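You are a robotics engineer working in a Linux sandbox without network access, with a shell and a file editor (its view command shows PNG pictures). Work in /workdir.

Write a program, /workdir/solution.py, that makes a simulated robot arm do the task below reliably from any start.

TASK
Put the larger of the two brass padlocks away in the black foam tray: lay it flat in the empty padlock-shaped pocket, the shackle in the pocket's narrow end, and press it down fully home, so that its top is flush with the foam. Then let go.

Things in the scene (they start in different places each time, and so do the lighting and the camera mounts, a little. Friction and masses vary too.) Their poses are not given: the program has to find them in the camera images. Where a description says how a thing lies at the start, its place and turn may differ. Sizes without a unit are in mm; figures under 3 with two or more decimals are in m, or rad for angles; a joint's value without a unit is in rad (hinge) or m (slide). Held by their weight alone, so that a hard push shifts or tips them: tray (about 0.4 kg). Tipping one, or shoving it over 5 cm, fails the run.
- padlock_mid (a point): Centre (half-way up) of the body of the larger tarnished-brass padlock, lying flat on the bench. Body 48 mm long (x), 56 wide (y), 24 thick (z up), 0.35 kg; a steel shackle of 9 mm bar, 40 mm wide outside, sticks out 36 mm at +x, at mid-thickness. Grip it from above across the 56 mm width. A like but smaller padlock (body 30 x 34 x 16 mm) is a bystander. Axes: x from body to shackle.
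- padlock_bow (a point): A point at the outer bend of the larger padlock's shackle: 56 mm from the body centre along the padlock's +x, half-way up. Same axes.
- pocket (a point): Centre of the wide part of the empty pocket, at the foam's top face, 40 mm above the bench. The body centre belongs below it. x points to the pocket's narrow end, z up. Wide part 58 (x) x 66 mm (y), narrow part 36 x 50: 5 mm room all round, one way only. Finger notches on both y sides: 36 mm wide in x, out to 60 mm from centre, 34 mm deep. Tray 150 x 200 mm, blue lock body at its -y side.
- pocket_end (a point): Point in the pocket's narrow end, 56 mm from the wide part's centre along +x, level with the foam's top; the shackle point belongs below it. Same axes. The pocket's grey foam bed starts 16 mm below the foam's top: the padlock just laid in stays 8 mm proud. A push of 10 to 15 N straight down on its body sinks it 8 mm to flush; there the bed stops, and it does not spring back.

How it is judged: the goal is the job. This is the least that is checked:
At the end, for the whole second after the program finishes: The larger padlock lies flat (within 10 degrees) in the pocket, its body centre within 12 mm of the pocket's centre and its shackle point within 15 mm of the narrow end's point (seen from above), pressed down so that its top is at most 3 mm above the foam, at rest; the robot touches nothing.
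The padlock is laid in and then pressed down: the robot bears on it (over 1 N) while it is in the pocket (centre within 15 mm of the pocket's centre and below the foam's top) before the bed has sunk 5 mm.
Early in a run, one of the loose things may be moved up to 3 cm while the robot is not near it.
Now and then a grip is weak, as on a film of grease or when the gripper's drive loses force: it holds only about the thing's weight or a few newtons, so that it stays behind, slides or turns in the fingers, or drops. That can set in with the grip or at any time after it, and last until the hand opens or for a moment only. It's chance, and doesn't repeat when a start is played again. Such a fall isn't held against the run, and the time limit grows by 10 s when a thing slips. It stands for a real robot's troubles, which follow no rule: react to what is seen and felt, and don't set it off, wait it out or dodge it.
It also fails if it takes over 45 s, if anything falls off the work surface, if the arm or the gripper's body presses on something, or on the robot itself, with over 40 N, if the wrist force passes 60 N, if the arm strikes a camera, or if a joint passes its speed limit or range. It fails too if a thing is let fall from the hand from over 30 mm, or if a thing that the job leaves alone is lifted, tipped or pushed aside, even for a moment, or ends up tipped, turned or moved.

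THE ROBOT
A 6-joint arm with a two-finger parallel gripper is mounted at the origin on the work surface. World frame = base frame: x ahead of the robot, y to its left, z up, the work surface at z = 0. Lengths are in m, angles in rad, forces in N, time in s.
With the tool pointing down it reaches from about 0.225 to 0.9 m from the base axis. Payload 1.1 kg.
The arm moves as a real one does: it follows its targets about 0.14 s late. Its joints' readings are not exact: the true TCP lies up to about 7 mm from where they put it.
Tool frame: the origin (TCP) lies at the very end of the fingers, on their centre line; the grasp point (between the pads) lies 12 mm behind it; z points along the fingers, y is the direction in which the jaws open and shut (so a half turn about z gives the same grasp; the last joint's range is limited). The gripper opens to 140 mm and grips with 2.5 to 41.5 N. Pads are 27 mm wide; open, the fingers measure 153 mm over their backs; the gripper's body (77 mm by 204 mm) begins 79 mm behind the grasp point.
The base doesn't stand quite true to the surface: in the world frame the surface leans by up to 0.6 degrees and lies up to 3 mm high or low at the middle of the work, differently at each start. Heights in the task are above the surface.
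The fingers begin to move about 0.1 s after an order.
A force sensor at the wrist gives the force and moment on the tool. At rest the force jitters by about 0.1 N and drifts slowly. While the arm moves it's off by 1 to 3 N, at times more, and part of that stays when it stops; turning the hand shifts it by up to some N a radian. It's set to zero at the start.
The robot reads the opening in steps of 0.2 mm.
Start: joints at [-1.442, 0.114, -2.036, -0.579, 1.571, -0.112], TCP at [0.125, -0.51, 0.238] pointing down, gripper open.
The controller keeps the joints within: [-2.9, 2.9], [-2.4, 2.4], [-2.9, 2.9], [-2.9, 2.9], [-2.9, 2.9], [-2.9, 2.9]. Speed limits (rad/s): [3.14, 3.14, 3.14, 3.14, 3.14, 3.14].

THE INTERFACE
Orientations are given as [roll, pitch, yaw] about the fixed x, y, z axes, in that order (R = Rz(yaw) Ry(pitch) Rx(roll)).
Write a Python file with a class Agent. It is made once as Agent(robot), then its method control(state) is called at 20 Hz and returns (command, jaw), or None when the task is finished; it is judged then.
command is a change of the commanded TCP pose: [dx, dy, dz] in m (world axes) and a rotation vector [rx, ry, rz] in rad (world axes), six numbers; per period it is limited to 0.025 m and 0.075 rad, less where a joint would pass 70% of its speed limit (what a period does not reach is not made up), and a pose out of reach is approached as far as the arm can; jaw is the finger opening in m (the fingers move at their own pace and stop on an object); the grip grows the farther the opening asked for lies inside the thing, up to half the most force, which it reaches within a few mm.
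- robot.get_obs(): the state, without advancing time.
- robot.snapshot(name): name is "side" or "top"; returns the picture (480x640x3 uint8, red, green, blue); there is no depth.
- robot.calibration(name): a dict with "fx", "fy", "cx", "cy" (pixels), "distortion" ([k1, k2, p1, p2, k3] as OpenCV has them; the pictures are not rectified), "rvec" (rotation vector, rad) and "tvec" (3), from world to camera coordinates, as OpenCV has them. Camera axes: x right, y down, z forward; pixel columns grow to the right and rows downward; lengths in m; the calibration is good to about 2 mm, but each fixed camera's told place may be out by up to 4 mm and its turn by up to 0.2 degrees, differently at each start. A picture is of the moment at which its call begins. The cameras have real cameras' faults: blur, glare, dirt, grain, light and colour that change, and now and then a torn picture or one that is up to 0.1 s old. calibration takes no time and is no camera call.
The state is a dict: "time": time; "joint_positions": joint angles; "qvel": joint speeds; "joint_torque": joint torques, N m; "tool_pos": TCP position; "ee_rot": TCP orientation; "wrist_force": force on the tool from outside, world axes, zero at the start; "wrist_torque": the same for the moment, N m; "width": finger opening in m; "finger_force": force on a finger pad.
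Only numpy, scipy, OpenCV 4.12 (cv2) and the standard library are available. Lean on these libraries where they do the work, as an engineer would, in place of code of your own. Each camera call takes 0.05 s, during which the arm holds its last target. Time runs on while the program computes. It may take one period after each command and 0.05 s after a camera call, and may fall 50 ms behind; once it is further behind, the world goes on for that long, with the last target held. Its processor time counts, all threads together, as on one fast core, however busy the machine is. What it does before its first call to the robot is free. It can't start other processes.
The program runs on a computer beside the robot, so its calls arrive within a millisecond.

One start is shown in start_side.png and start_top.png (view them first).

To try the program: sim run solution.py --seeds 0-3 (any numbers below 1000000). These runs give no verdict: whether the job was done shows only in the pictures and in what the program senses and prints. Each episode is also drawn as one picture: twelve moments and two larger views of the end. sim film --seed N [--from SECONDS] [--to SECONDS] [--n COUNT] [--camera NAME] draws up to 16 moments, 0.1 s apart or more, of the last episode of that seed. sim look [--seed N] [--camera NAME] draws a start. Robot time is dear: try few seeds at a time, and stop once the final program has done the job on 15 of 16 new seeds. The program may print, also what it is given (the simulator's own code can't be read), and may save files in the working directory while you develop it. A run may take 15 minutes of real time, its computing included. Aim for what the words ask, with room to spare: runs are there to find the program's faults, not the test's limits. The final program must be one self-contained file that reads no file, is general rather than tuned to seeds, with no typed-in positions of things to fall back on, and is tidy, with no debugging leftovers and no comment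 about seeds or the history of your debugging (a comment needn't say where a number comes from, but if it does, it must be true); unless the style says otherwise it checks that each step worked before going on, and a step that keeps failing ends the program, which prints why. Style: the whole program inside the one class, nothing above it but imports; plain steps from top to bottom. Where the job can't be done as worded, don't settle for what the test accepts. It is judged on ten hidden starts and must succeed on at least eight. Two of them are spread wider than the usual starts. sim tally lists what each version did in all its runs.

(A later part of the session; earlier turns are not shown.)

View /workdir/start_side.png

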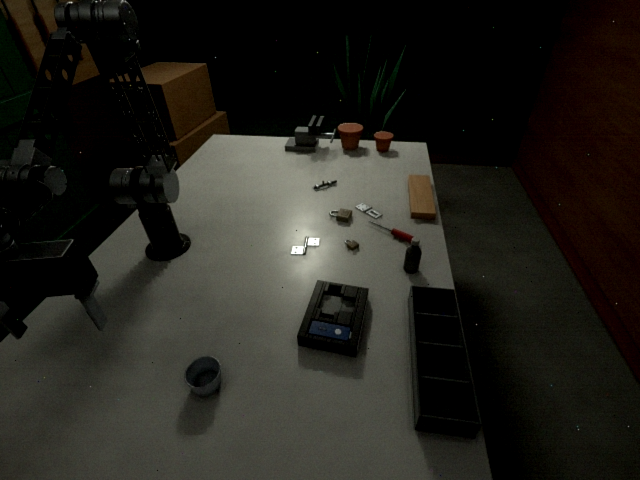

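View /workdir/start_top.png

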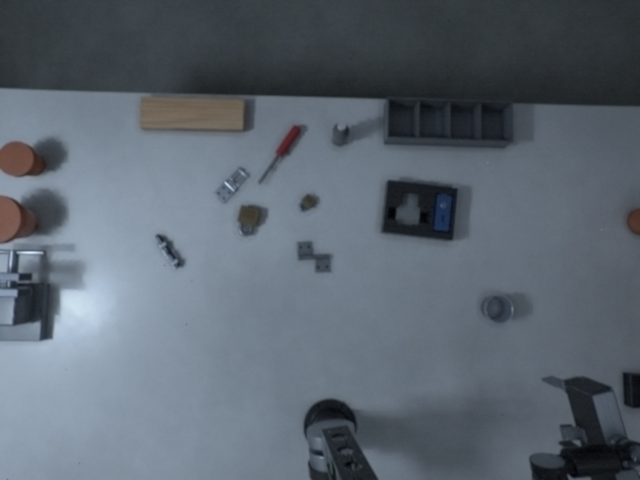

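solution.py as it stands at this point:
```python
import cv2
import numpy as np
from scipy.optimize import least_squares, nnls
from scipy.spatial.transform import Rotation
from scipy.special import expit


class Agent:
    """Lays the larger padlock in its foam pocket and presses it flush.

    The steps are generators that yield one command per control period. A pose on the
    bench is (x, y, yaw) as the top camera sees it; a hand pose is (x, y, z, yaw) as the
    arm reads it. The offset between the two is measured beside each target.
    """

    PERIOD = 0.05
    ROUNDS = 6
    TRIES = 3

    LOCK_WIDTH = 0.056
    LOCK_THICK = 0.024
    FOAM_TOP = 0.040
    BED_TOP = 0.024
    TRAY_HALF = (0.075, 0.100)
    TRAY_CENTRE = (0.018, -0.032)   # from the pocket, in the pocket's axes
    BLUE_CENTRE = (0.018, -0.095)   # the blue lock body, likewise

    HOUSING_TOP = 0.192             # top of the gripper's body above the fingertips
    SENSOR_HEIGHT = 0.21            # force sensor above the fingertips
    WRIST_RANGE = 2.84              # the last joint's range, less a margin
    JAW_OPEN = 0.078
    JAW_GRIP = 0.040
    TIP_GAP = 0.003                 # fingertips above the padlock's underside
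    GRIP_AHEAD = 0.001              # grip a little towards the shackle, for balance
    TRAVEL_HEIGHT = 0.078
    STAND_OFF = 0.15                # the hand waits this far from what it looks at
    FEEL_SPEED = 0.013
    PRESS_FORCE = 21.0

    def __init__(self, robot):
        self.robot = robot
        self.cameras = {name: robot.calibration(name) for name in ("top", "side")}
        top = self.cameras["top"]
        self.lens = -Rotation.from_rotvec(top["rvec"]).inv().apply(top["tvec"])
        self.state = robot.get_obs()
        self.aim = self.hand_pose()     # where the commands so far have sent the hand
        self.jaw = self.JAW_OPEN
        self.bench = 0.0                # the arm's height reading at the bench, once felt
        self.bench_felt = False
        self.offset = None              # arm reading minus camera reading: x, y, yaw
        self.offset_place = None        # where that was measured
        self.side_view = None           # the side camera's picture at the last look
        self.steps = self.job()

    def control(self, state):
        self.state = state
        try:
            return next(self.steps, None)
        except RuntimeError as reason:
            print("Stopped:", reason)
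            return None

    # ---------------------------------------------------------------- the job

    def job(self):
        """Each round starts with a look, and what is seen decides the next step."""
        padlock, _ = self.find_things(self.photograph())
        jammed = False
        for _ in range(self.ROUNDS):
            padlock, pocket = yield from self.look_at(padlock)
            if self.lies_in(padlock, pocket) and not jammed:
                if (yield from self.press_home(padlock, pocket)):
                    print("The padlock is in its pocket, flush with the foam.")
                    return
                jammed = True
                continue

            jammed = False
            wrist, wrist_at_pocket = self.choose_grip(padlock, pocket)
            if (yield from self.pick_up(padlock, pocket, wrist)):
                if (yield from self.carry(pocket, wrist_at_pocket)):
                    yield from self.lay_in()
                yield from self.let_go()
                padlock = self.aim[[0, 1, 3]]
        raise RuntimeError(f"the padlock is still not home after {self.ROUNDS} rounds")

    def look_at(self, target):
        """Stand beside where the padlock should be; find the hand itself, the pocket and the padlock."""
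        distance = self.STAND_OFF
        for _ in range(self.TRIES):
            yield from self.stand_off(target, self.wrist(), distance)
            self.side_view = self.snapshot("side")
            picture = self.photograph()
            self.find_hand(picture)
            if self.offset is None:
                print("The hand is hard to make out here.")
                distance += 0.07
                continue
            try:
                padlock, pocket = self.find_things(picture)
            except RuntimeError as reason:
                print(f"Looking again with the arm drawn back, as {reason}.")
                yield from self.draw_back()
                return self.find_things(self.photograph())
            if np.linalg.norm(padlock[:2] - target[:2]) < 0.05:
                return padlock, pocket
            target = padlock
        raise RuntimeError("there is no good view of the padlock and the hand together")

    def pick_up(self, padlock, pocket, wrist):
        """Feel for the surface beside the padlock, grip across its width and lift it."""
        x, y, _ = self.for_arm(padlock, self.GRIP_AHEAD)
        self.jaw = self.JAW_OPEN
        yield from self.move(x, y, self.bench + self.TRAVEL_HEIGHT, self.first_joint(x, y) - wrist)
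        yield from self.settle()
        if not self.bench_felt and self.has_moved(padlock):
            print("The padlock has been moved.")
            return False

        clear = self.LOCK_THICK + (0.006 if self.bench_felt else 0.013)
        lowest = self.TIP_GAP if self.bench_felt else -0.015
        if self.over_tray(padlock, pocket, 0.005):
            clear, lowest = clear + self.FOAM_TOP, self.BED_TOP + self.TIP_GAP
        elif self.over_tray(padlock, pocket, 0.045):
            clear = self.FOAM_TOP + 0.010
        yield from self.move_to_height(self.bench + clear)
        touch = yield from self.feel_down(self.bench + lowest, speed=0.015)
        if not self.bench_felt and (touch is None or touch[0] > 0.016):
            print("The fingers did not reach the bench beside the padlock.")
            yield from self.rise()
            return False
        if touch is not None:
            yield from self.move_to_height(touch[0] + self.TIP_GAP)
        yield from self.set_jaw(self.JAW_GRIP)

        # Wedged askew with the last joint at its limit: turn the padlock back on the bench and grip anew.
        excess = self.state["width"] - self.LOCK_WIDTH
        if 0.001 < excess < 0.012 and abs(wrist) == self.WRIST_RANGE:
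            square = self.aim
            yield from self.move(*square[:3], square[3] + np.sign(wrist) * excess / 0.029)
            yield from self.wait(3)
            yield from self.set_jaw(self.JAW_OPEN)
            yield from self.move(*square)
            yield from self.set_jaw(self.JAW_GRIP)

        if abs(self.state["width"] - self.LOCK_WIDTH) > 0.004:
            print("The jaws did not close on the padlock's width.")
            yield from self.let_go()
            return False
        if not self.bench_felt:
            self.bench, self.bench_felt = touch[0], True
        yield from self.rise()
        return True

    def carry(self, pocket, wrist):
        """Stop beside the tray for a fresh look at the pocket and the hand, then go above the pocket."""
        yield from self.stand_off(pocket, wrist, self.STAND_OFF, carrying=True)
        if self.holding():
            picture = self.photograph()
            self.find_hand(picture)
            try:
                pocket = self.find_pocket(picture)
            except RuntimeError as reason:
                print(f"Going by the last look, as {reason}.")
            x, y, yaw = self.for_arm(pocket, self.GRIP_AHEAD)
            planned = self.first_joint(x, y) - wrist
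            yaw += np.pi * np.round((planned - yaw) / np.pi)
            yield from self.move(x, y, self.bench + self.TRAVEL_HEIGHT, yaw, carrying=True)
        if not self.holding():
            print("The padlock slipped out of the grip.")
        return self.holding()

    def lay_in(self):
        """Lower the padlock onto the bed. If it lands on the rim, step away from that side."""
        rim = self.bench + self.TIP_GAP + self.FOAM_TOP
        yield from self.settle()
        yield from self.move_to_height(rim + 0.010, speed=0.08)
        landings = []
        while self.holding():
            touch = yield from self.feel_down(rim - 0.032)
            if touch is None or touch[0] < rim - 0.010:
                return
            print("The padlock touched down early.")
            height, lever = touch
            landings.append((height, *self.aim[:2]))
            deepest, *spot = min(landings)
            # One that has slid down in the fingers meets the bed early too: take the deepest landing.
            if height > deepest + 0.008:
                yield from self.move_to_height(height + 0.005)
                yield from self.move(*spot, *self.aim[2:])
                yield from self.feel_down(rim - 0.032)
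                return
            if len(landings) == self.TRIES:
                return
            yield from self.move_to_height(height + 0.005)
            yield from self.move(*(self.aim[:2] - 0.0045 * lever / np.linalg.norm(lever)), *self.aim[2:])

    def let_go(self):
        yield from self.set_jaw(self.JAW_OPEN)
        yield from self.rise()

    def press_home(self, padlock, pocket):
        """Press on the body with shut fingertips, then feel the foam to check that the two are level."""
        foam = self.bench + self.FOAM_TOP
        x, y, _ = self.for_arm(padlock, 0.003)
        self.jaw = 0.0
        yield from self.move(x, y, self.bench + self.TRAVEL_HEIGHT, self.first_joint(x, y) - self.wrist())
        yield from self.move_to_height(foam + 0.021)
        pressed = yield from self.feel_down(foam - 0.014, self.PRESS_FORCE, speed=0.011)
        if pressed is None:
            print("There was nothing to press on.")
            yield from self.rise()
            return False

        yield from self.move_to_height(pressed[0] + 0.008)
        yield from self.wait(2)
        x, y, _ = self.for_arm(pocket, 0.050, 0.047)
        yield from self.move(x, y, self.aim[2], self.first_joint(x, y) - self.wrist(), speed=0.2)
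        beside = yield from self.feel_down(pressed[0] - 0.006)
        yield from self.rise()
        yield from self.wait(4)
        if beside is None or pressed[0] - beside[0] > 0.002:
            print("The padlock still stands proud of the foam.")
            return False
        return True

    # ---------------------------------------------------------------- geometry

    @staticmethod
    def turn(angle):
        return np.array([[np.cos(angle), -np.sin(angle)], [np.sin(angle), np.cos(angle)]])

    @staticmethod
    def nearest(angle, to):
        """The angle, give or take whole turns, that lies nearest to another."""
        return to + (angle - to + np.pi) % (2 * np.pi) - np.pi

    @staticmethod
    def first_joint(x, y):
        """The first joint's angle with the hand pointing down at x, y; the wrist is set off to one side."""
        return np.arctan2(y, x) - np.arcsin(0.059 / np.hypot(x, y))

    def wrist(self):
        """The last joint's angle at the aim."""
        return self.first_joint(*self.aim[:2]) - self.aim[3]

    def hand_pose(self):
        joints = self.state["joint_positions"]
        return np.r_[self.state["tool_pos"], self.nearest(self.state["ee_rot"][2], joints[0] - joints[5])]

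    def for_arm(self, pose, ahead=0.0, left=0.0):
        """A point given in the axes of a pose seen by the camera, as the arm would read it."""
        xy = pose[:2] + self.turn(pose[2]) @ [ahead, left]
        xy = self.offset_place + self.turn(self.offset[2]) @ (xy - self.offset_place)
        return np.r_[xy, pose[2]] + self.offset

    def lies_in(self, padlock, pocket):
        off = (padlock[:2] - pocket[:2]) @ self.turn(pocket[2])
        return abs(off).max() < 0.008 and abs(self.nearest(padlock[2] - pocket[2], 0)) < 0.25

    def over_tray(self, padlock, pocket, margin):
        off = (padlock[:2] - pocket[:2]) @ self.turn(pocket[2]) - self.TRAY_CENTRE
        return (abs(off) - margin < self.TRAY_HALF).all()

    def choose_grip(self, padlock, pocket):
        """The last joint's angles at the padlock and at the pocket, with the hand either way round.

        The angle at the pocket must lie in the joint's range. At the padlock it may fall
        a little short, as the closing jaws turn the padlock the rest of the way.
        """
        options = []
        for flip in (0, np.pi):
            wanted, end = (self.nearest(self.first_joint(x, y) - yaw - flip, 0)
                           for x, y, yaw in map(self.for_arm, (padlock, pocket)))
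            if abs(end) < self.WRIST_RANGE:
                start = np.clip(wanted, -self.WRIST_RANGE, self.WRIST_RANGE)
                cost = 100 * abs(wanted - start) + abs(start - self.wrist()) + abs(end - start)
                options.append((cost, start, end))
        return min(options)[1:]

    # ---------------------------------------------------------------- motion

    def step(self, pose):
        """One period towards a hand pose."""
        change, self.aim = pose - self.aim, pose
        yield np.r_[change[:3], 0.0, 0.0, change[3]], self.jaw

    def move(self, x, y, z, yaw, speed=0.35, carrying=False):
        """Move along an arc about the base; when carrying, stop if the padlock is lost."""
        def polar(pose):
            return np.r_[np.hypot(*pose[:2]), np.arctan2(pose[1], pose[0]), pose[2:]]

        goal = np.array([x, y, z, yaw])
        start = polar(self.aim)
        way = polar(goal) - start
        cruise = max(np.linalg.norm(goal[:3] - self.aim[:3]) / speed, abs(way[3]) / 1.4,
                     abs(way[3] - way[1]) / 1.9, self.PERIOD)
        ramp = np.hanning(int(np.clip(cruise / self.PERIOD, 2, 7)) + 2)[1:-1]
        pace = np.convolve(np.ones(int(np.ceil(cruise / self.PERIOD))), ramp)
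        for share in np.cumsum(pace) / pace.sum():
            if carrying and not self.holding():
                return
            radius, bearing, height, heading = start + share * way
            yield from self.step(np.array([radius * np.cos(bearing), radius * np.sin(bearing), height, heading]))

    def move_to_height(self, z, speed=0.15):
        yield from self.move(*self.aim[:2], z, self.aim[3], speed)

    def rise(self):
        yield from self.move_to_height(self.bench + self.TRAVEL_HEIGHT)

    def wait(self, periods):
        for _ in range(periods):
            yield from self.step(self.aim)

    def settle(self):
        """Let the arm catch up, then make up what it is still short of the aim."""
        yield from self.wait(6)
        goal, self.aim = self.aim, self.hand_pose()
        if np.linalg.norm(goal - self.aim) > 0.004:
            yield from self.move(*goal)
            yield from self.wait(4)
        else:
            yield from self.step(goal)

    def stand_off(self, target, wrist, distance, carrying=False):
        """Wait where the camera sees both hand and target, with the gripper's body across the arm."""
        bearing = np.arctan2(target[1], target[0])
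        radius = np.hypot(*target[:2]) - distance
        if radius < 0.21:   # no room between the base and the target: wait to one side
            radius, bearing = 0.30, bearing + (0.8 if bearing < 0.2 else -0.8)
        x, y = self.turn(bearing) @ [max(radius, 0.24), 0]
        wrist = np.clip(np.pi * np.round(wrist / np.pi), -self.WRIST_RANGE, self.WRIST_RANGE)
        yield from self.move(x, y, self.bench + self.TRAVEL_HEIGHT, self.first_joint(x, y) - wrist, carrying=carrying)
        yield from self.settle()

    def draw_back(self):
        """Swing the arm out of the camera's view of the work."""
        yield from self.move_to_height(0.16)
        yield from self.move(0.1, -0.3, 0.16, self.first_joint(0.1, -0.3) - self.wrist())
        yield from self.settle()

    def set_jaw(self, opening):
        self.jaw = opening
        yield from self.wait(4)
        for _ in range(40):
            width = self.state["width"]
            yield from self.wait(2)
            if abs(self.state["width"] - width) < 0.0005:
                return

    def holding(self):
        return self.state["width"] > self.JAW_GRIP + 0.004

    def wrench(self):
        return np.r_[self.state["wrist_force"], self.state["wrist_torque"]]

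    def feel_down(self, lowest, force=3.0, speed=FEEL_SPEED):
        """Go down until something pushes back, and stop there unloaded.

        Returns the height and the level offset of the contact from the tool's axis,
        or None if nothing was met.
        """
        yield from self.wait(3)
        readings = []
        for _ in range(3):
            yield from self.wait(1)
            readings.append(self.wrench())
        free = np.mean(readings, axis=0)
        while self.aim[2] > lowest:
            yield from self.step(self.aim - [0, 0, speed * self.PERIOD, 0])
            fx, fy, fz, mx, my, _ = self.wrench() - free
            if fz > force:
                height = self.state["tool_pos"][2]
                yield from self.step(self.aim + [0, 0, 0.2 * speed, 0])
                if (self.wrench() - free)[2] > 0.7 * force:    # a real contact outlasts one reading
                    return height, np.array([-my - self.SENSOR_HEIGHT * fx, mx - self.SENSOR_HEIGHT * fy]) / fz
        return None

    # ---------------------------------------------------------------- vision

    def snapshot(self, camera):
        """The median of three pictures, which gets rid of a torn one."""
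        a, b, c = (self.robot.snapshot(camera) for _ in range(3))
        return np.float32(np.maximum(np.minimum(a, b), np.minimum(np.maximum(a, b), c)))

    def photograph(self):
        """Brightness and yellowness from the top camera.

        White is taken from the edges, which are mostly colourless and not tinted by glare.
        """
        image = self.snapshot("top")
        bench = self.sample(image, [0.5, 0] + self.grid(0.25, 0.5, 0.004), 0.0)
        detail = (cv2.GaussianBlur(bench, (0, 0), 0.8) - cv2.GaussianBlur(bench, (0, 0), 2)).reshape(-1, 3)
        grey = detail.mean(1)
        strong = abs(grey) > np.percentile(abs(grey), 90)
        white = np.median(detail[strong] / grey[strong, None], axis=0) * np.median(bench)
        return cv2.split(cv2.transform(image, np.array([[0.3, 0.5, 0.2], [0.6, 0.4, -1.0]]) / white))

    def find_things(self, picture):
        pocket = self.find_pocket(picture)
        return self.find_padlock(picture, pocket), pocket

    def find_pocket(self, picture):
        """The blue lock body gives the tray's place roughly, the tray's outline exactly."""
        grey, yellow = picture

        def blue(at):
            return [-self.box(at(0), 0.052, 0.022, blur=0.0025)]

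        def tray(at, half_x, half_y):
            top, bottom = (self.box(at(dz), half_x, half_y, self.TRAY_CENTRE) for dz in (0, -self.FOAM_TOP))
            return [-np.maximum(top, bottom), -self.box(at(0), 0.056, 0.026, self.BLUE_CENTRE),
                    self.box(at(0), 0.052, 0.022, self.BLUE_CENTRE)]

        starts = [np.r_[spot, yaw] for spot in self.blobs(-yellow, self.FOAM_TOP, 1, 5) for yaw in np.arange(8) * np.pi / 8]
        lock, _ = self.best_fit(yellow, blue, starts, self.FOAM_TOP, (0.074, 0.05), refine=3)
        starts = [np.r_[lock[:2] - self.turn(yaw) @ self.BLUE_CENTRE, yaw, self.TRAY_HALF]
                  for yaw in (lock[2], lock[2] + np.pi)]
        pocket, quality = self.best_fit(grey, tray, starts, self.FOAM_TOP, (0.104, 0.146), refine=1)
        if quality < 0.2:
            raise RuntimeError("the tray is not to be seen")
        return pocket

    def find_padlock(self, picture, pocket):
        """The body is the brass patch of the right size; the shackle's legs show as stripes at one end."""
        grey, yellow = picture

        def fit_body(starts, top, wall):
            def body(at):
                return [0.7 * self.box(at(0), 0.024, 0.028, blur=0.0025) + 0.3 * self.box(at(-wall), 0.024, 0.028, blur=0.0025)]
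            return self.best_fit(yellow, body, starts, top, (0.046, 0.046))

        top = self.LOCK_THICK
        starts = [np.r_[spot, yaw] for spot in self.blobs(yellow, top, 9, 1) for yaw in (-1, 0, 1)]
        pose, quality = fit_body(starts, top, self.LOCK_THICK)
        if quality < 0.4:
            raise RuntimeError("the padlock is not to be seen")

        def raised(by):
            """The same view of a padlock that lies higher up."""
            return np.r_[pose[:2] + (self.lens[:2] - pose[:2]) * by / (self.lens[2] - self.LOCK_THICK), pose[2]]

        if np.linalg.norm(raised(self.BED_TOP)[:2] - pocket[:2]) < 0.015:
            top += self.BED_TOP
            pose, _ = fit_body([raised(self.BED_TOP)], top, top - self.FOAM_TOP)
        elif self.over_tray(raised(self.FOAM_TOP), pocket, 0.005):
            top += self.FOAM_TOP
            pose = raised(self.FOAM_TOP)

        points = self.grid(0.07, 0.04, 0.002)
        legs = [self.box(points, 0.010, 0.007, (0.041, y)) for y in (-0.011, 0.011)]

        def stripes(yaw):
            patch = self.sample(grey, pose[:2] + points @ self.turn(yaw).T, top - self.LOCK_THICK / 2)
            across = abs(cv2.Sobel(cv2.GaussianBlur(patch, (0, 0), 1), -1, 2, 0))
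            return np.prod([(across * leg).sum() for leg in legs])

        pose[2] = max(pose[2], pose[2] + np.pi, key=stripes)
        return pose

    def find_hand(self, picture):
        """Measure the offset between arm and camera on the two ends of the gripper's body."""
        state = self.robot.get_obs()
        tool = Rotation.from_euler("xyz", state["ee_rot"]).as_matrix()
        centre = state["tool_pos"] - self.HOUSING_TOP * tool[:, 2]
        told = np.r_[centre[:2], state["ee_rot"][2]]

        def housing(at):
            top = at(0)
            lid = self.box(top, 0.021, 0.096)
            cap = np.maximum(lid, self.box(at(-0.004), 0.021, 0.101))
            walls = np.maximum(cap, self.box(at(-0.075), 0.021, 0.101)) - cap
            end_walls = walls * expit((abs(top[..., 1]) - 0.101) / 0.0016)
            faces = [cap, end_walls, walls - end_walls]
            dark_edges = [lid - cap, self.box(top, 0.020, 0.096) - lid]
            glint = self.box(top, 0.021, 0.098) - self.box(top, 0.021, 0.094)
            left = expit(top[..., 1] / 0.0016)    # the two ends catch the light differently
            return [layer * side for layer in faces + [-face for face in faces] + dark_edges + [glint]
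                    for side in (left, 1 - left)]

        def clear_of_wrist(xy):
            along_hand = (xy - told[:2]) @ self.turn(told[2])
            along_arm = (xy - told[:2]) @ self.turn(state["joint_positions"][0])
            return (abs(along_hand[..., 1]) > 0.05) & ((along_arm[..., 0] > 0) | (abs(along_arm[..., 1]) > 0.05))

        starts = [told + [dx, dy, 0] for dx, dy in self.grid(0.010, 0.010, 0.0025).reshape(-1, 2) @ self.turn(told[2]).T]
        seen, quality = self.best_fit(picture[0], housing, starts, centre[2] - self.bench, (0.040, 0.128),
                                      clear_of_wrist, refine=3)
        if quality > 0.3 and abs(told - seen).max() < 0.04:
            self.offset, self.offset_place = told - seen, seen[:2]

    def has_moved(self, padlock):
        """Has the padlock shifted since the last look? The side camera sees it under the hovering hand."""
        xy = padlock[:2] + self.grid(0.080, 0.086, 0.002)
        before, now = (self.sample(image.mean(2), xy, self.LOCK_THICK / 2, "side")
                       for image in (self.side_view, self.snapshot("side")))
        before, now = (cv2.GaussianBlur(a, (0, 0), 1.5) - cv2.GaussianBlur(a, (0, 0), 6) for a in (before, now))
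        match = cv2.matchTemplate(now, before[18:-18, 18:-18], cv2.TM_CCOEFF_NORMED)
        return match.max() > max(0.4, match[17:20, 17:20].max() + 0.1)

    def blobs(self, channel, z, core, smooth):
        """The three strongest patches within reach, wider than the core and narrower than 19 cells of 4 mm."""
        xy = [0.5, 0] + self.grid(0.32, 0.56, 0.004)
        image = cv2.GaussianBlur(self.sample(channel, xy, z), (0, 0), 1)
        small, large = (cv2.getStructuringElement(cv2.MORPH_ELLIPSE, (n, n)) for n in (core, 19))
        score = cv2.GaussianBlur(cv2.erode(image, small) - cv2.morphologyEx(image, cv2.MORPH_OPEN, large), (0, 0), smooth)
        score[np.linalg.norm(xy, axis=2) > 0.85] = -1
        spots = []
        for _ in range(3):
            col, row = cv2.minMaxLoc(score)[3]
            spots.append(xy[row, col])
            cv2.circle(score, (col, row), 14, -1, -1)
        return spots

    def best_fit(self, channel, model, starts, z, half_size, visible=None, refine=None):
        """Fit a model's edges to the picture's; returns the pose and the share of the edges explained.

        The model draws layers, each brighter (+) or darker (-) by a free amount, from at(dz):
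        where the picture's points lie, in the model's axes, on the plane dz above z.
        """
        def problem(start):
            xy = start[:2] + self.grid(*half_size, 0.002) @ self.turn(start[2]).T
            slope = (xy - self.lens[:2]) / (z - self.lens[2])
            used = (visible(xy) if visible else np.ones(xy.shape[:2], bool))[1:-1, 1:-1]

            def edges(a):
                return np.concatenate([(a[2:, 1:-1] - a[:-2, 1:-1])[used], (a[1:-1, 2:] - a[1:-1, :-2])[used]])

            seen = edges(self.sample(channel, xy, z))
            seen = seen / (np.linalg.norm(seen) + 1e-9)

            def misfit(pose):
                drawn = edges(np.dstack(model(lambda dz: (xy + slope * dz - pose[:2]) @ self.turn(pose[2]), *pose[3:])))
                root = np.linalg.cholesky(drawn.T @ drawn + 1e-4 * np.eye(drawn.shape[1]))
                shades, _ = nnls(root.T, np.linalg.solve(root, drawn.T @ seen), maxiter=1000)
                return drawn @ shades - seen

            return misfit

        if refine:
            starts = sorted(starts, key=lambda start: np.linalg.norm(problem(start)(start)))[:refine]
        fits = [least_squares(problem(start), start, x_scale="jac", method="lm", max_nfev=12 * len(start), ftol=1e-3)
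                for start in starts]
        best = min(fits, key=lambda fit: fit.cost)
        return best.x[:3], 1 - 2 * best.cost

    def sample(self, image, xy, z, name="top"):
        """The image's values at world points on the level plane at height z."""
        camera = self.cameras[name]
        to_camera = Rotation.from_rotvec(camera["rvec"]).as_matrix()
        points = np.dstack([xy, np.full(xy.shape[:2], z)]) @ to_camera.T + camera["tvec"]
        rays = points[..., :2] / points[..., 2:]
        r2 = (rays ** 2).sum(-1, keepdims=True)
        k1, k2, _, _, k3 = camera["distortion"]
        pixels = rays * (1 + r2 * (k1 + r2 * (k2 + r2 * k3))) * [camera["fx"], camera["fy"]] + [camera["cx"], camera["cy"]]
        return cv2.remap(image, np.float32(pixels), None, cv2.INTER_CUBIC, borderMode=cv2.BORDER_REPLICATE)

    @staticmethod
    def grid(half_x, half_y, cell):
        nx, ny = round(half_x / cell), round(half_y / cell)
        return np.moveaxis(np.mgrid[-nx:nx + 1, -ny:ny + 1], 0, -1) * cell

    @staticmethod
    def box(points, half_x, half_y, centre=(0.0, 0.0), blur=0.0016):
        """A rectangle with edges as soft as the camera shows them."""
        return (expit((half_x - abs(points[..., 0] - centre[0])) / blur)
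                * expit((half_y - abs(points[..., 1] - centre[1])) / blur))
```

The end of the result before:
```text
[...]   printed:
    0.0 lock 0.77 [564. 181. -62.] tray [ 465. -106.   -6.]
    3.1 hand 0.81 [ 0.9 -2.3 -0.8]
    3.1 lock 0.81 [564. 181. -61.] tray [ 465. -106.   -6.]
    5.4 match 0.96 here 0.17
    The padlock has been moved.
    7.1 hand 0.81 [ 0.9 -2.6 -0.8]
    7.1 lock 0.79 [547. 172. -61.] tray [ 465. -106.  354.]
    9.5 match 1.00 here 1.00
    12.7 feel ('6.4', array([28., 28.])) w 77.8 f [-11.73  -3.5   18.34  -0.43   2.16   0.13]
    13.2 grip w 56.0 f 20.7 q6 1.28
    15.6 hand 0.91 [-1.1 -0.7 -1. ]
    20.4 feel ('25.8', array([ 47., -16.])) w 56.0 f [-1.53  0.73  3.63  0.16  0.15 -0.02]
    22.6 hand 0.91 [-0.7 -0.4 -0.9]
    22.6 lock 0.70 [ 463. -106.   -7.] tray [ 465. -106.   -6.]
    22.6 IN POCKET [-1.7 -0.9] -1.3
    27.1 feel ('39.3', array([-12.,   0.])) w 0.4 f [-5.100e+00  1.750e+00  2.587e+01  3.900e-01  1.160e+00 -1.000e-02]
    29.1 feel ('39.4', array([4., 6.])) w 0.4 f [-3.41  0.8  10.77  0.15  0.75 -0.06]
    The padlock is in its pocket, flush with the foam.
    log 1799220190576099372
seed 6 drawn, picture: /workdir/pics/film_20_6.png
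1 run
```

```bash
cd /workdir; python3 - <<'E'
s=open('solution.py').read()
s=s.replace("        padlock, _ = self.find_things(self.photograph())\n","        padlock, _ = yield from self.survey()\n")
s=s.replace("                return self.find_things(self.photograph())\n","                return (yield from self.survey())\n")
s=s.replace('''    def look_at(''','''    def survey(self):
        """Find the padlock and the pocket while the arm is out of the way."""
        for _ in range(self.TRIES):
            try:
                return self.find_things(self.photograph())
            except RuntimeError as reason:
                print(f"Taking another picture, as {reason}.")
                yield from self.wait(10)
        return self.find_things(self.photograph())

    def look_at(''')
s=s.replace('''        if abs(self.state["width"] - self.LOCK_WIDTH) > 0.004:''','''        if not -0.003 < self.state["width"] - self.LOCK_WIDTH < 0.0055:''')
s=s.replace('''                    print("The padlock is in its pocket, flush with the foam.")
''','''                    off = np.linalg.norm(padlock[:2] - pocket[:2])
                    print(f"The padlock is home, {1000 * off:.1f} mm from the pocket's centre.")
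''')
s=s.replace('''        if beside is None or pressed[0] - beside[0] > 0.002:
            print("The padlock still stands proud of the foam.")
            return False
        return True
''','''        if beside is None:
            print("The padlock stands well proud of the foam.")
            return False
        proud = pressed[0] - beside[0]
        print(f"The padlock's top is at {1000 * proud:+.1f} mm from the foam's.")
        return proud < 0.002
''')
s=s.replace('''        clear = self.LOCK_THICK + (0.006''','''        # The slow descent starts above the padlock's top, in case a finger lands on it.
        clear = self.LOCK_THICK + (0.006''')
s=s.replace("    FEEL_SPEED = 0.013\n    PRESS_FORCE = 21.0","    FEEL_SPEED = 0.013              # contact is stiff, so it is approached slowly\n    PRESS_FORCE = 21.0              # well over the 10 to 15 N that sink the bed")
open('solution.py','w').write(s)
E
cat solution.py; awk 'length>120' solution.py
```

```text
import cv2
import numpy as np
from scipy.optimize import least_squares, nnls
from scipy.spatial.transform import Rotation
from scipy.special import expit


class Agent:
    """Lays the larger padlock in its foam pocket and presses it flush.

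    The steps are generators that yield one command per control period. A pose on the
    bench is (x, y, yaw) as the top camera sees it; a hand pose is (x, y, z, yaw) as the
    arm reads it. The offset between the two is measured beside each target.
    """

    PERIOD = 0.05
    ROUNDS = 6
    TRIES = 3

    LOCK_WIDTH = 0.056
    LOCK_THICK = 0.024
    FOAM_TOP = 0.040
    BED_TOP = 0.024
    TRAY_HALF = (0.075, 0.100)
    TRAY_CENTRE = (0.018, -0.032)   # from the pocket, in the pocket's axes
    BLUE_CENTRE = (0.018, -0.095)   # the blue lock body, likewise

    HOUSING_TOP = 0.192             # top of the gripper's body above the fingertips
    SENSOR_HEIGHT = 0.21            # force sensor above the fingertips
    WRIST_RANGE = 2.84              # the last joint's range, less a margin
    JAW_OPEN = 0.078
    JAW_GRIP = 0.040
    TIP_GAP = 0.003                 # fingertips above the padlock's underside
    GRIP_AHEAD = 0.001              # grip a little towards the shackle, for balance
    TRAVEL_HEIGHT = 0.078
    STAND_OFF = 0.15                # the hand waits this far from what it looks at
    FEEL_SPEED = 0.013              # contact is stiff, so it is approached slowly
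    PRESS_FORCE = 21.0              # well over the 10 to 15 N that sink the bed

    def __init__(self, robot):
        self.robot = robot
        self.cameras = {name: robot.calibration(name) for name in ("top", "side")}
        top = self.cameras["top"]
        self.lens = -Rotation.from_rotvec(top["rvec"]).inv().apply(top["tvec"])
        self.state = robot.get_obs()
        self.aim = self.hand_pose()     # where the commands so far have sent the hand
        self.jaw = self.JAW_OPEN
        self.bench = 0.0                # the arm's height reading at the bench, once felt
        self.bench_felt = False
        self.offset = None              # arm reading minus camera reading: x, y, yaw
        self.offset_place = None        # where that was measured
        self.side_view = None           # the side camera's picture at the last look
        self.steps = self.job()

    def control(self, state):
        self.state = state
        try:
            return next(self.steps, None)
        except RuntimeError as reason:
            print("Stopped:", reason)
            return None

    # ---------------------------------------------------------------- the job

    def job(self):
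        """Each round starts with a look, and what is seen decides the next step."""
        padlock, _ = yield from self.survey()
        jammed = False
        for _ in range(self.ROUNDS):
            padlock, pocket = yield from self.look_at(padlock)
            if self.lies_in(padlock, pocket) and not jammed:
                if (yield from self.press_home(padlock, pocket)):
                    off = np.linalg.norm(padlock[:2] - pocket[:2])
                    print(f"The padlock is home, {1000 * off:.1f} mm from the pocket's centre.")
                    return
                jammed = True
                continue

            jammed = False
            wrist, wrist_at_pocket = self.choose_grip(padlock, pocket)
            if (yield from self.pick_up(padlock, pocket, wrist)):
                if (yield from self.carry(pocket, wrist_at_pocket)):
                    yield from self.lay_in()
                yield from self.let_go()
                padlock = self.aim[[0, 1, 3]]
        raise RuntimeError(f"the padlock is still not home after {self.ROUNDS} rounds")

    def survey(self):
        """Find the padlock and the pocket while the arm is out of the way."""
        for _ in range(self.TRIES):
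            try:
                return self.find_things(self.photograph())
            except RuntimeError as reason:
                print(f"Taking another picture, as {reason}.")
                yield from self.wait(10)
        return self.find_things(self.photograph())

    def look_at(self, target):
        """Stand beside where the padlock should be; find the hand itself, the pocket and the padlock."""
        distance = self.STAND_OFF
        for _ in range(self.TRIES):
            yield from self.stand_off(target, self.wrist(), distance)
            self.side_view = self.snapshot("side")
            picture = self.photograph()
            self.find_hand(picture)
            if self.offset is None:
                print("The hand is hard to make out here.")
                distance += 0.07
                continue
            try:
                padlock, pocket = self.find_things(picture)
            except RuntimeError as reason:
                print(f"Looking again with the arm drawn back, as {reason}.")
                yield from self.draw_back()
                return (yield from self.survey())
            if np.linalg.norm(padlock[:2] - target[:2]) < 0.05:
                return padlock, pocket
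            target = padlock
        raise RuntimeError("there is no good view of the padlock and the hand together")

    def pick_up(self, padlock, pocket, wrist):
        """Feel for the surface beside the padlock, grip across its width and lift it."""
        x, y, _ = self.for_arm(padlock, self.GRIP_AHEAD)
        self.jaw = self.JAW_OPEN
        yield from self.move(x, y, self.bench + self.TRAVEL_HEIGHT, self.first_joint(x, y) - wrist)
        yield from self.settle()
        if not self.bench_felt and self.has_moved(padlock):
            print("The padlock has been moved.")
            return False

        # The slow descent starts above the padlock's top, in case a finger lands on it.
        clear = self.LOCK_THICK + (0.006 if self.bench_felt else 0.013)
        lowest = self.TIP_GAP if self.bench_felt else -0.015
        if self.over_tray(padlock, pocket, 0.005):
            clear, lowest = clear + self.FOAM_TOP, self.BED_TOP + self.TIP_GAP
        elif self.over_tray(padlock, pocket, 0.045):
            clear = self.FOAM_TOP + 0.010
        yield from self.move_to_height(self.bench + clear)
        touch = yield from self.feel_down(self.bench + lowest, speed=0.015)
        if not self.bench_felt and (touch is None or touch[0] > 0.016):
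            print("The fingers did not reach the bench beside the padlock.")
            yield from self.rise()
            return False
        if touch is not None:
            yield from self.move_to_height(touch[0] + self.TIP_GAP)
        yield from self.set_jaw(self.JAW_GRIP)

        # Wedged askew with the last joint at its limit: turn the padlock back on the bench and grip anew.
        excess = self.state["width"] - self.LOCK_WIDTH
        if 0.001 < excess < 0.012 and abs(wrist) == self.WRIST_RANGE:
            square = self.aim
            yield from self.move(*square[:3], square[3] + np.sign(wrist) * excess / 0.029)
            yield from self.wait(3)
            yield from self.set_jaw(self.JAW_OPEN)
            yield from self.move(*square)
            yield from self.set_jaw(self.JAW_GRIP)

        if not -0.003 < self.state["width"] - self.LOCK_WIDTH < 0.0055:
            print("The jaws did not close on the padlock's width.")
            yield from self.let_go()
            return False
        if not self.bench_felt:
            self.bench, self.bench_felt = touch[0], True
        yield from self.rise()
        return True

    def carry(self, pocket, wrist):
        """Stop beside the tray for a fresh look at the pocket and the hand, then go above the pocket."""
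        yield from self.stand_off(pocket, wrist, self.STAND_OFF, carrying=True)
        if self.holding():
            picture = self.photograph()
            self.find_hand(picture)
            try:
                pocket = self.find_pocket(picture)
            except RuntimeError as reason:
                print(f"Going by the last look, as {reason}.")
            x, y, yaw = self.for_arm(pocket, self.GRIP_AHEAD)
            planned = self.first_joint(x, y) - wrist
            yaw += np.pi * np.round((planned - yaw) / np.pi)
            yield from self.move(x, y, self.bench + self.TRAVEL_HEIGHT, yaw, carrying=True)
        if not self.holding():
            print("The padlock slipped out of the grip.")
        return self.holding()

    def lay_in(self):
        """Lower the padlock onto the bed. If it lands on the rim, step away from that side."""
        rim = self.bench + self.TIP_GAP + self.FOAM_TOP
        yield from self.settle()
        yield from self.move_to_height(rim + 0.010, speed=0.08)
        landings = []
        while self.holding():
            touch = yield from self.feel_down(rim - 0.032)
            if touch is None or touch[0] < rim - 0.010:
                return
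            print("The padlock touched down early.")
            height, lever = touch
            landings.append((height, *self.aim[:2]))
            deepest, *spot = min(landings)
            # One that has slid down in the fingers meets the bed early too: take the deepest landing.
            if height > deepest + 0.008:
                yield from self.move_to_height(height + 0.005)
                yield from self.move(*spot, *self.aim[2:])
                yield from self.feel_down(rim - 0.032)
                return
            if len(landings) == self.TRIES:
                return
            yield from self.move_to_height(height + 0.005)
            yield from self.move(*(self.aim[:2] - 0.0045 * lever / np.linalg.norm(lever)), *self.aim[2:])

    def let_go(self):
        yield from self.set_jaw(self.JAW_OPEN)
        yield from self.rise()

    def press_home(self, padlock, pocket):
        """Press on the body with shut fingertips, then feel the foam to check that the two are level."""
        foam = self.bench + self.FOAM_TOP
        x, y, _ = self.for_arm(padlock, 0.003)
        self.jaw = 0.0
        yield from self.move(x, y, self.bench + self.TRAVEL_HEIGHT, self.first_joint(x, y) - self.wrist())
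        yield from self.move_to_height(foam + 0.021)
        pressed = yield from self.feel_down(foam - 0.014, self.PRESS_FORCE, speed=0.011)
        if pressed is None:
            print("There was nothing to press on.")
            yield from self.rise()
            return False

        yield from self.move_to_height(pressed[0] + 0.008)
        yield from self.wait(2)
        x, y, _ = self.for_arm(pocket, 0.050, 0.047)
        yield from self.move(x, y, self.aim[2], self.first_joint(x, y) - self.wrist(), speed=0.2)
        beside = yield from self.feel_down(pressed[0] - 0.006)
        yield from self.rise()
        yield from self.wait(4)
        if beside is None:
            print("The padlock stands well proud of the foam.")
            return False
        proud = pressed[0] - beside[0]
        print(f"The padlock's top is at {1000 * proud:+.1f} mm from the foam's.")
        return proud < 0.002

    # ---------------------------------------------------------------- geometry

    @staticmethod
    def turn(angle):
        return np.array([[np.cos(angle), -np.sin(angle)], [np.sin(angle), np.cos(angle)]])

    @staticmethod
    def nearest(angle, to):
        """The angle, give or take whole turns, that lies nearest to another."""
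        return to + (angle - to + np.pi) % (2 * np.pi) - np.pi

    @staticmethod
    def first_joint(x, y):
        """The first joint's angle with the hand pointing down at x, y; the wrist is set off to one side."""
        return np.arctan2(y, x) - np.arcsin(0.059 / np.hypot(x, y))

    def wrist(self):
        """The last joint's angle at the aim."""
        return self.first_joint(*self.aim[:2]) - self.aim[3]

    def hand_pose(self):
        joints = self.state["joint_positions"]
        return np.r_[self.state["tool_pos"], self.nearest(self.state["ee_rot"][2], joints[0] - joints[5])]

    def for_arm(self, pose, ahead=0.0, left=0.0):
        """A point given in the axes of a pose seen by the camera, as the arm would read it."""
        xy = pose[:2] + self.turn(pose[2]) @ [ahead, left]
        xy = self.offset_place + self.turn(self.offset[2]) @ (xy - self.offset_place)
        return np.r_[xy, pose[2]] + self.offset

    def lies_in(self, padlock, pocket):
        off = (padlock[:2] - pocket[:2]) @ self.turn(pocket[2])
        return abs(off).max() < 0.008 and abs(self.nearest(padlock[2] - pocket[2], 0)) < 0.25

    def over_tray(self, padlock, pocket, margin):
        off = (padlock[:2] - pocket[:2]) @ self.turn(pocket[2]) - self.TRAY_CENTRE
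        return (abs(off) - margin < self.TRAY_HALF).all()

    def choose_grip(self, padlock, pocket):
        """The last joint's angles at the padlock and at the pocket, with the hand either way round.

        The angle at the pocket must lie in the joint's range. At the padlock it may fall
        a little short, as the closing jaws turn the padlock the rest of the way.
        """
        options = []
        for flip in (0, np.pi):
            wanted, end = (self.nearest(self.first_joint(x, y) - yaw - flip, 0)
                           for x, y, yaw in map(self.for_arm, (padlock, pocket)))
            if abs(end) < self.WRIST_RANGE:
                start = np.clip(wanted, -self.WRIST_RANGE, self.WRIST_RANGE)
                cost = 100 * abs(wanted - start) + abs(start - self.wrist()) + abs(end - start)
                options.append((cost, start, end))
        return min(options)[1:]

    # ---------------------------------------------------------------- motion

    def step(self, pose):
        """One period towards a hand pose."""
        change, self.aim = pose - self.aim, pose
        yield np.r_[change[:3], 0.0, 0.0, change[3]], self.jaw

    def move(self, x, y, z, yaw, speed=0.35, carrying=False):
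        """Move along an arc about the base; when carrying, stop if the padlock is lost."""
        def polar(pose):
            return np.r_[np.hypot(*pose[:2]), np.arctan2(pose[1], pose[0]), pose[2:]]

        goal = np.array([x, y, z, yaw])
        start = polar(self.aim)
        way = polar(goal) - start
        cruise = max(np.linalg.norm(goal[:3] - self.aim[:3]) / speed, abs(way[3]) / 1.4,
                     abs(way[3] - way[1]) / 1.9, self.PERIOD)
        ramp = np.hanning(int(np.clip(cruise / self.PERIOD, 2, 7)) + 2)[1:-1]
        pace = np.convolve(np.ones(int(np.ceil(cruise / self.PERIOD))), ramp)
        for share in np.cumsum(pace) / pace.sum():
            if carrying and not self.holding():
                return
            radius, bearing, height, heading = start + share * way
            yield from self.step(np.array([radius * np.cos(bearing), radius * np.sin(bearing), height, heading]))

    def move_to_height(self, z, speed=0.15):
        yield from self.move(*self.aim[:2], z, self.aim[3], speed)

    def rise(self):
        yield from self.move_to_height(self.bench + self.TRAVEL_HEIGHT)

    def wait(self, periods):
        for _ in range(periods):
            yield from self.step(self.aim)

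    def settle(self):
        """Let the arm catch up, then make up what it is still short of the aim."""
        yield from self.wait(6)
        goal, self.aim = self.aim, self.hand_pose()
        if np.linalg.norm(goal - self.aim) > 0.004:
            yield from self.move(*goal)
            yield from self.wait(4)
        else:
            yield from self.step(goal)

    def stand_off(self, target, wrist, distance, carrying=False):
        """Wait where the camera sees both hand and target, with the gripper's body across the arm."""
        bearing = np.arctan2(target[1], target[0])
        radius = np.hypot(*target[:2]) - distance
        if radius < 0.21:   # no room between the base and the target: wait to one side
            radius, bearing = 0.30, bearing + (0.8 if bearing < 0.2 else -0.8)
        x, y = self.turn(bearing) @ [max(radius, 0.24), 0]
        wrist = np.clip(np.pi * np.round(wrist / np.pi), -self.WRIST_RANGE, self.WRIST_RANGE)
        yield from self.move(x, y, self.bench + self.TRAVEL_HEIGHT, self.first_joint(x, y) - wrist, carrying=carrying)
        yield from self.settle()

    def draw_back(self):
        """Swing the arm out of the camera's view of the work."""
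        yield from self.move_to_height(0.16)
        yield from self.move(0.1, -0.3, 0.16, self.first_joint(0.1, -0.3) - self.wrist())
        yield from self.settle()

    def set_jaw(self, opening):
        self.jaw = opening
        yield from self.wait(4)
        for _ in range(40):
            width = self.state["width"]
            yield from self.wait(2)
            if abs(self.state["width"] - width) < 0.0005:
                return

    def holding(self):
        return self.state["width"] > self.JAW_GRIP + 0.004

    def wrench(self):
        return np.r_[self.state["wrist_force"], self.state["wrist_torque"]]

    def feel_down(self, lowest, force=3.0, speed=FEEL_SPEED):
        """Go down until something pushes back, and stop there unloaded.

        Returns the height and the level offset of the contact from the tool's axis,
        or None if nothing was met.
        """
        yield from self.wait(3)
        readings = []
        for _ in range(3):
            yield from self.wait(1)
            readings.append(self.wrench())
        free = np.mean(readings, axis=0)
        while self.aim[2] > lowest:
            yield from self.step(self.aim - [0, 0, speed * self.PERIOD, 0])
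            fx, fy, fz, mx, my, _ = self.wrench() - free
            if fz > force:
                height = self.state["tool_pos"][2]
                yield from self.step(self.aim + [0, 0, 0.2 * speed, 0])
                if (self.wrench() - free)[2] > 0.7 * force:    # a real contact outlasts one reading
                    return height, np.array([-my - self.SENSOR_HEIGHT * fx, mx - self.SENSOR_HEIGHT * fy]) / fz
        return None

    # ---------------------------------------------------------------- vision

    def snapshot(self, camera):
        """The median of three pictures, which gets rid of a torn one."""
        a, b, c = (self.robot.snapshot(camera) for _ in range(3))
        return np.float32(np.maximum(np.minimum(a, b), np.minimum(np.maximum(a, b), c)))

    def photograph(self):
        """Brightness and yellowness from the top camera.

        White is taken from the edges, which are mostly colourless and not tinted by glare.
        """
        image = self.snapshot("top")
        bench = self.sample(image, [0.5, 0] + self.grid(0.25, 0.5, 0.004), 0.0)
        detail = (cv2.GaussianBlur(bench, (0, 0), 0.8) - cv2.GaussianBlur(bench, (0, 0), 2)).reshape(-1, 3)
        grey = detail.mean(1)
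        strong = abs(grey) > np.percentile(abs(grey), 90)
        white = np.median(detail[strong] / grey[strong, None], axis=0) * np.median(bench)
        return cv2.split(cv2.transform(image, np.array([[0.3, 0.5, 0.2], [0.6, 0.4, -1.0]]) / white))

    def find_things(self, picture):
        pocket = self.find_pocket(picture)
        return self.find_padlock(picture, pocket), pocket

    def find_pocket(self, picture):
        """The blue lock body gives the tray's place roughly, the tray's outline exactly."""
        grey, yellow = picture

        def blue(at):
            return [-self.box(at(0), 0.052, 0.022, blur=0.0025)]

        def tray(at, half_x, half_y):
            top, bottom = (self.box(at(dz), half_x, half_y, self.TRAY_CENTRE) for dz in (0, -self.FOAM_TOP))
            return [-np.maximum(top, bottom), -self.box(at(0), 0.056, 0.026, self.BLUE_CENTRE),
                    self.box(at(0), 0.052, 0.022, self.BLUE_CENTRE)]

        starts = [np.r_[spot, yaw] for spot in self.blobs(-yellow, self.FOAM_TOP, 1, 5) for yaw in np.arange(8) * np.pi / 8]
        lock, _ = self.best_fit(yellow, blue, starts, self.FOAM_TOP, (0.074, 0.05), refine=3)
        starts = [np.r_[lock[:2] - self.turn(yaw) @ self.BLUE_CENTRE, yaw, self.TRAY_HALF]
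                  for yaw in (lock[2], lock[2] + np.pi)]
        pocket, quality = self.best_fit(grey, tray, starts, self.FOAM_TOP, (0.104, 0.146), refine=1)
        if quality < 0.2:
            raise RuntimeError("the tray is not to be seen")
        return pocket

    def find_padlock(self, picture, pocket):
        """The body is the brass patch of the right size; the shackle's legs show as stripes at one end."""
        grey, yellow = picture

        def fit_body(starts, top, wall):
            def body(at):
                return [0.7 * self.box(at(0), 0.024, 0.028, blur=0.0025) + 0.3 * self.box(at(-wall), 0.024, 0.028, blur=0.0025)]
            return self.best_fit(yellow, body, starts, top, (0.046, 0.046))

        top = self.LOCK_THICK
        starts = [np.r_[spot, yaw] for spot in self.blobs(yellow, top, 9, 1) for yaw in (-1, 0, 1)]
        pose, quality = fit_body(starts, top, self.LOCK_THICK)
        if quality < 0.4:
            raise RuntimeError("the padlock is not to be seen")

        def raised(by):
            """The same view of a padlock that lies higher up."""
            return np.r_[pose[:2] + (self.lens[:2] - pose[:2]) * by / (self.lens[2] - self.LOCK_THICK), pose[2]]

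        if np.linalg.norm(raised(self.BED_TOP)[:2] - pocket[:2]) < 0.015:
            top += self.BED_TOP
            pose, _ = fit_body([raised(self.BED_TOP)], top, top - self.FOAM_TOP)
        elif self.over_tray(raised(self.FOAM_TOP), pocket, 0.005):
            top += self.FOAM_TOP
            pose = raised(self.FOAM_TOP)

        points = self.grid(0.07, 0.04, 0.002)
        legs = [self.box(points, 0.010, 0.007, (0.041, y)) for y in (-0.011, 0.011)]

        def stripes(yaw):
            patch = self.sample(grey, pose[:2] + points @ self.turn(yaw).T, top - self.LOCK_THICK / 2)
            across = abs(cv2.Sobel(cv2.GaussianBlur(patch, (0, 0), 1), -1, 2, 0))
            return np.prod([(across * leg).sum() for leg in legs])

        pose[2] = max(pose[2], pose[2] + np.pi, key=stripes)
        return pose

    def find_hand(self, picture):
        """Measure the offset between arm and camera on the two ends of the gripper's body."""
        state = self.robot.get_obs()
        tool = Rotation.from_euler("xyz", state["ee_rot"]).as_matrix()
        centre = state["tool_pos"] - self.HOUSING_TOP * tool[:, 2]
        told = np.r_[centre[:2], state["ee_rot"][2]]

        def housing(at):
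            top = at(0)
            lid = self.box(top, 0.021, 0.096)
            cap = np.maximum(lid, self.box(at(-0.004), 0.021, 0.101))
            walls = np.maximum(cap, self.box(at(-0.075), 0.021, 0.101)) - cap
            end_walls = walls * expit((abs(top[..., 1]) - 0.101) / 0.0016)
            faces = [cap, end_walls, walls - end_walls]
            dark_edges = [lid - cap, self.box(top, 0.020, 0.096) - lid]
            glint = self.box(top, 0.021, 0.098) - self.box(top, 0.021, 0.094)
            left = expit(top[..., 1] / 0.0016)    # the two ends catch the light differently
            return [layer * side for layer in faces + [-face for face in faces] + dark_edges + [glint]
                    for side in (left, 1 - left)]

        def clear_of_wrist(xy):
            along_hand = (xy - told[:2]) @ self.turn(told[2])
            along_arm = (xy - told[:2]) @ self.turn(state["joint_positions"][0])
            return (abs(along_hand[..., 1]) > 0.05) & ((along_arm[..., 0] > 0) | (abs(along_arm[..., 1]) > 0.05))

        starts = [told + [dx, dy, 0] for dx, dy in self.grid(0.010, 0.010, 0.0025).reshape(-1, 2) @ self.turn(told[2]).T]
        seen, quality = self.best_fit(picture[0], housing, starts, centre[2] - self.bench, (0.040, 0.128),
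                                      clear_of_wrist, refine=3)
        if quality > 0.3 and abs(told - seen).max() < 0.04:
            self.offset, self.offset_place = told - seen, seen[:2]

    def has_moved(self, padlock):
        """Has the padlock shifted since the last look? The side camera sees it under the hovering hand."""
        xy = padlock[:2] + self.grid(0.080, 0.086, 0.002)
        before, now = (self.sample(image.mean(2), xy, self.LOCK_THICK / 2, "side")
                       for image in (self.side_view, self.snapshot("side")))
        before, now = (cv2.GaussianBlur(a, (0, 0), 1.5) - cv2.GaussianBlur(a, (0, 0), 6) for a in (before, now))
        match = cv2.matchTemplate(now, before[18:-18, 18:-18], cv2.TM_CCOEFF_NORMED)
        return match.max() > max(0.4, match[17:20, 17:20].max() + 0.1)

    def blobs(self, channel, z, core, smooth):
        """The three strongest patches within reach, wider than the core and narrower than 19 cells of 4 mm."""
        xy = [0.5, 0] + self.grid(0.32, 0.56, 0.004)
        image = cv2.GaussianBlur(self.sample(channel, xy, z), (0, 0), 1)
        small, large = (cv2.getStructuringElement(cv2.MORPH_ELLIPSE, (n, n)) for n in (core, 19))
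        score = cv2.GaussianBlur(cv2.erode(image, small) - cv2.morphologyEx(image, cv2.MORPH_OPEN, large), (0, 0), smooth)
        score[np.linalg.norm(xy, axis=2) > 0.85] = -1
        spots = []
        for _ in range(3):
            col, row = cv2.minMaxLoc(score)[3]
            spots.append(xy[row, col])
            cv2.circle(score, (col, row), 14, -1, -1)
        return spots

    def best_fit(self, channel, model, starts, z, half_size, visible=None, refine=None):
        """Fit a model's edges to the picture's; returns the pose and the share of the edges explained.

        The model draws layers, each brighter (+) or darker (-) by a free amount, from at(dz):
        where the picture's points lie, in the model's axes, on the plane dz above z.
        """
        def problem(start):
            xy = start[:2] + self.grid(*half_size, 0.002) @ self.turn(start[2]).T
            slope = (xy - self.lens[:2]) / (z - self.lens[2])
            used = (visible(xy) if visible else np.ones(xy.shape[:2], bool))[1:-1, 1:-1]

            def edges(a):
                return np.concatenate([(a[2:, 1:-1] - a[:-2, 1:-1])[used], (a[1:-1, 2:] - a[1:-1, :-2])[used]])

            seen = edges(self.sample(channel, xy, z))
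            seen = seen / (np.linalg.norm(seen) + 1e-9)

            def misfit(pose):
                drawn = edges(np.dstack(model(lambda dz: (xy + slope * dz - pose[:2]) @ self.turn(pose[2]), *pose[3:])))
                root = np.linalg.cholesky(drawn.T @ drawn + 1e-4 * np.eye(drawn.shape[1]))
                shades, _ = nnls(root.T, np.linalg.solve(root, drawn.T @ seen), maxiter=1000)
                return drawn @ shades - seen

            return misfit

        if refine:
            starts = sorted(starts, key=lambda start: np.linalg.norm(problem(start)(start)))[:refine]
        fits = [least_squares(problem(start), start, x_scale="jac", method="lm", max_nfev=12 * len(start), ftol=1e-3)
                for start in starts]
        best = min(fits, key=lambda fit: fit.cost)
        return best.x[:3], 1 - 2 * best.cost

    def sample(self, image, xy, z, name="top"):
        """The image's values at world points on the level plane at height z."""
        camera = self.cameras[name]
        to_camera = Rotation.from_rotvec(camera["rvec"]).as_matrix()
        points = np.dstack([xy, np.full(xy.shape[:2], z)]) @ to_camera.T + camera["tvec"]
        rays = points[..., :2] / points[..., 2:]
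        r2 = (rays ** 2).sum(-1, keepdims=True)
        k1, k2, _, _, k3 = camera["distortion"]
        pixels = rays * (1 + r2 * (k1 + r2 * (k2 + r2 * k3))) * [camera["fx"], camera["fy"]] + [camera["cx"], camera["cy"]]
        return cv2.remap(image, np.float32(pixels), None, cv2.INTER_CUBIC, borderMode=cv2.BORDER_REPLICATE)

    @staticmethod
    def grid(half_x, half_y, cell):
        nx, ny = round(half_x / cell), round(half_y / cell)
        return np.moveaxis(np.mgrid[-nx:nx + 1, -ny:ny + 1], 0, -1) * cell

    @staticmethod
    def box(points, half_x, half_y, centre=(0.0, 0.0), blur=0.0016):
        """A rectangle with edges as soft as the camera shows them."""
        return (expit((half_x - abs(points[..., 0] - centre[0])) / blur)
                * expit((half_y - abs(points[..., 1] - centre[1])) / blur))
        starts = [np.r_[spot, yaw] for spot in self.blobs(-yellow, self.FOAM_TOP, 1, 5) for yaw in np.arange(8) * np.pi / 8]
                return [0.7 * self.box(at(0), 0.024, 0.028, blur=0.0025) + 0.3 * self.box(at(-wall), 0.024, 0.028, blur=0.0025)]
        starts = [told + [dx, dy, 0] for dx, dy in self.grid(0.010, 0.010, 0.0025).reshape(-1, 2) @ self.turn(told[2]).T]
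        score = cv2.GaussianBlur(cv2.erode(image, small) - cv2.morphologyEx(image, cv2.MORPH_OPEN, large), (0, 0), smooth)
        pixels = rays * (1 + r2 * (k1 + r2 * (k2 + r2 * k3))) * [camera["fx"], camera["fy"]] + [camera["cx"], camera["cy"]]
```

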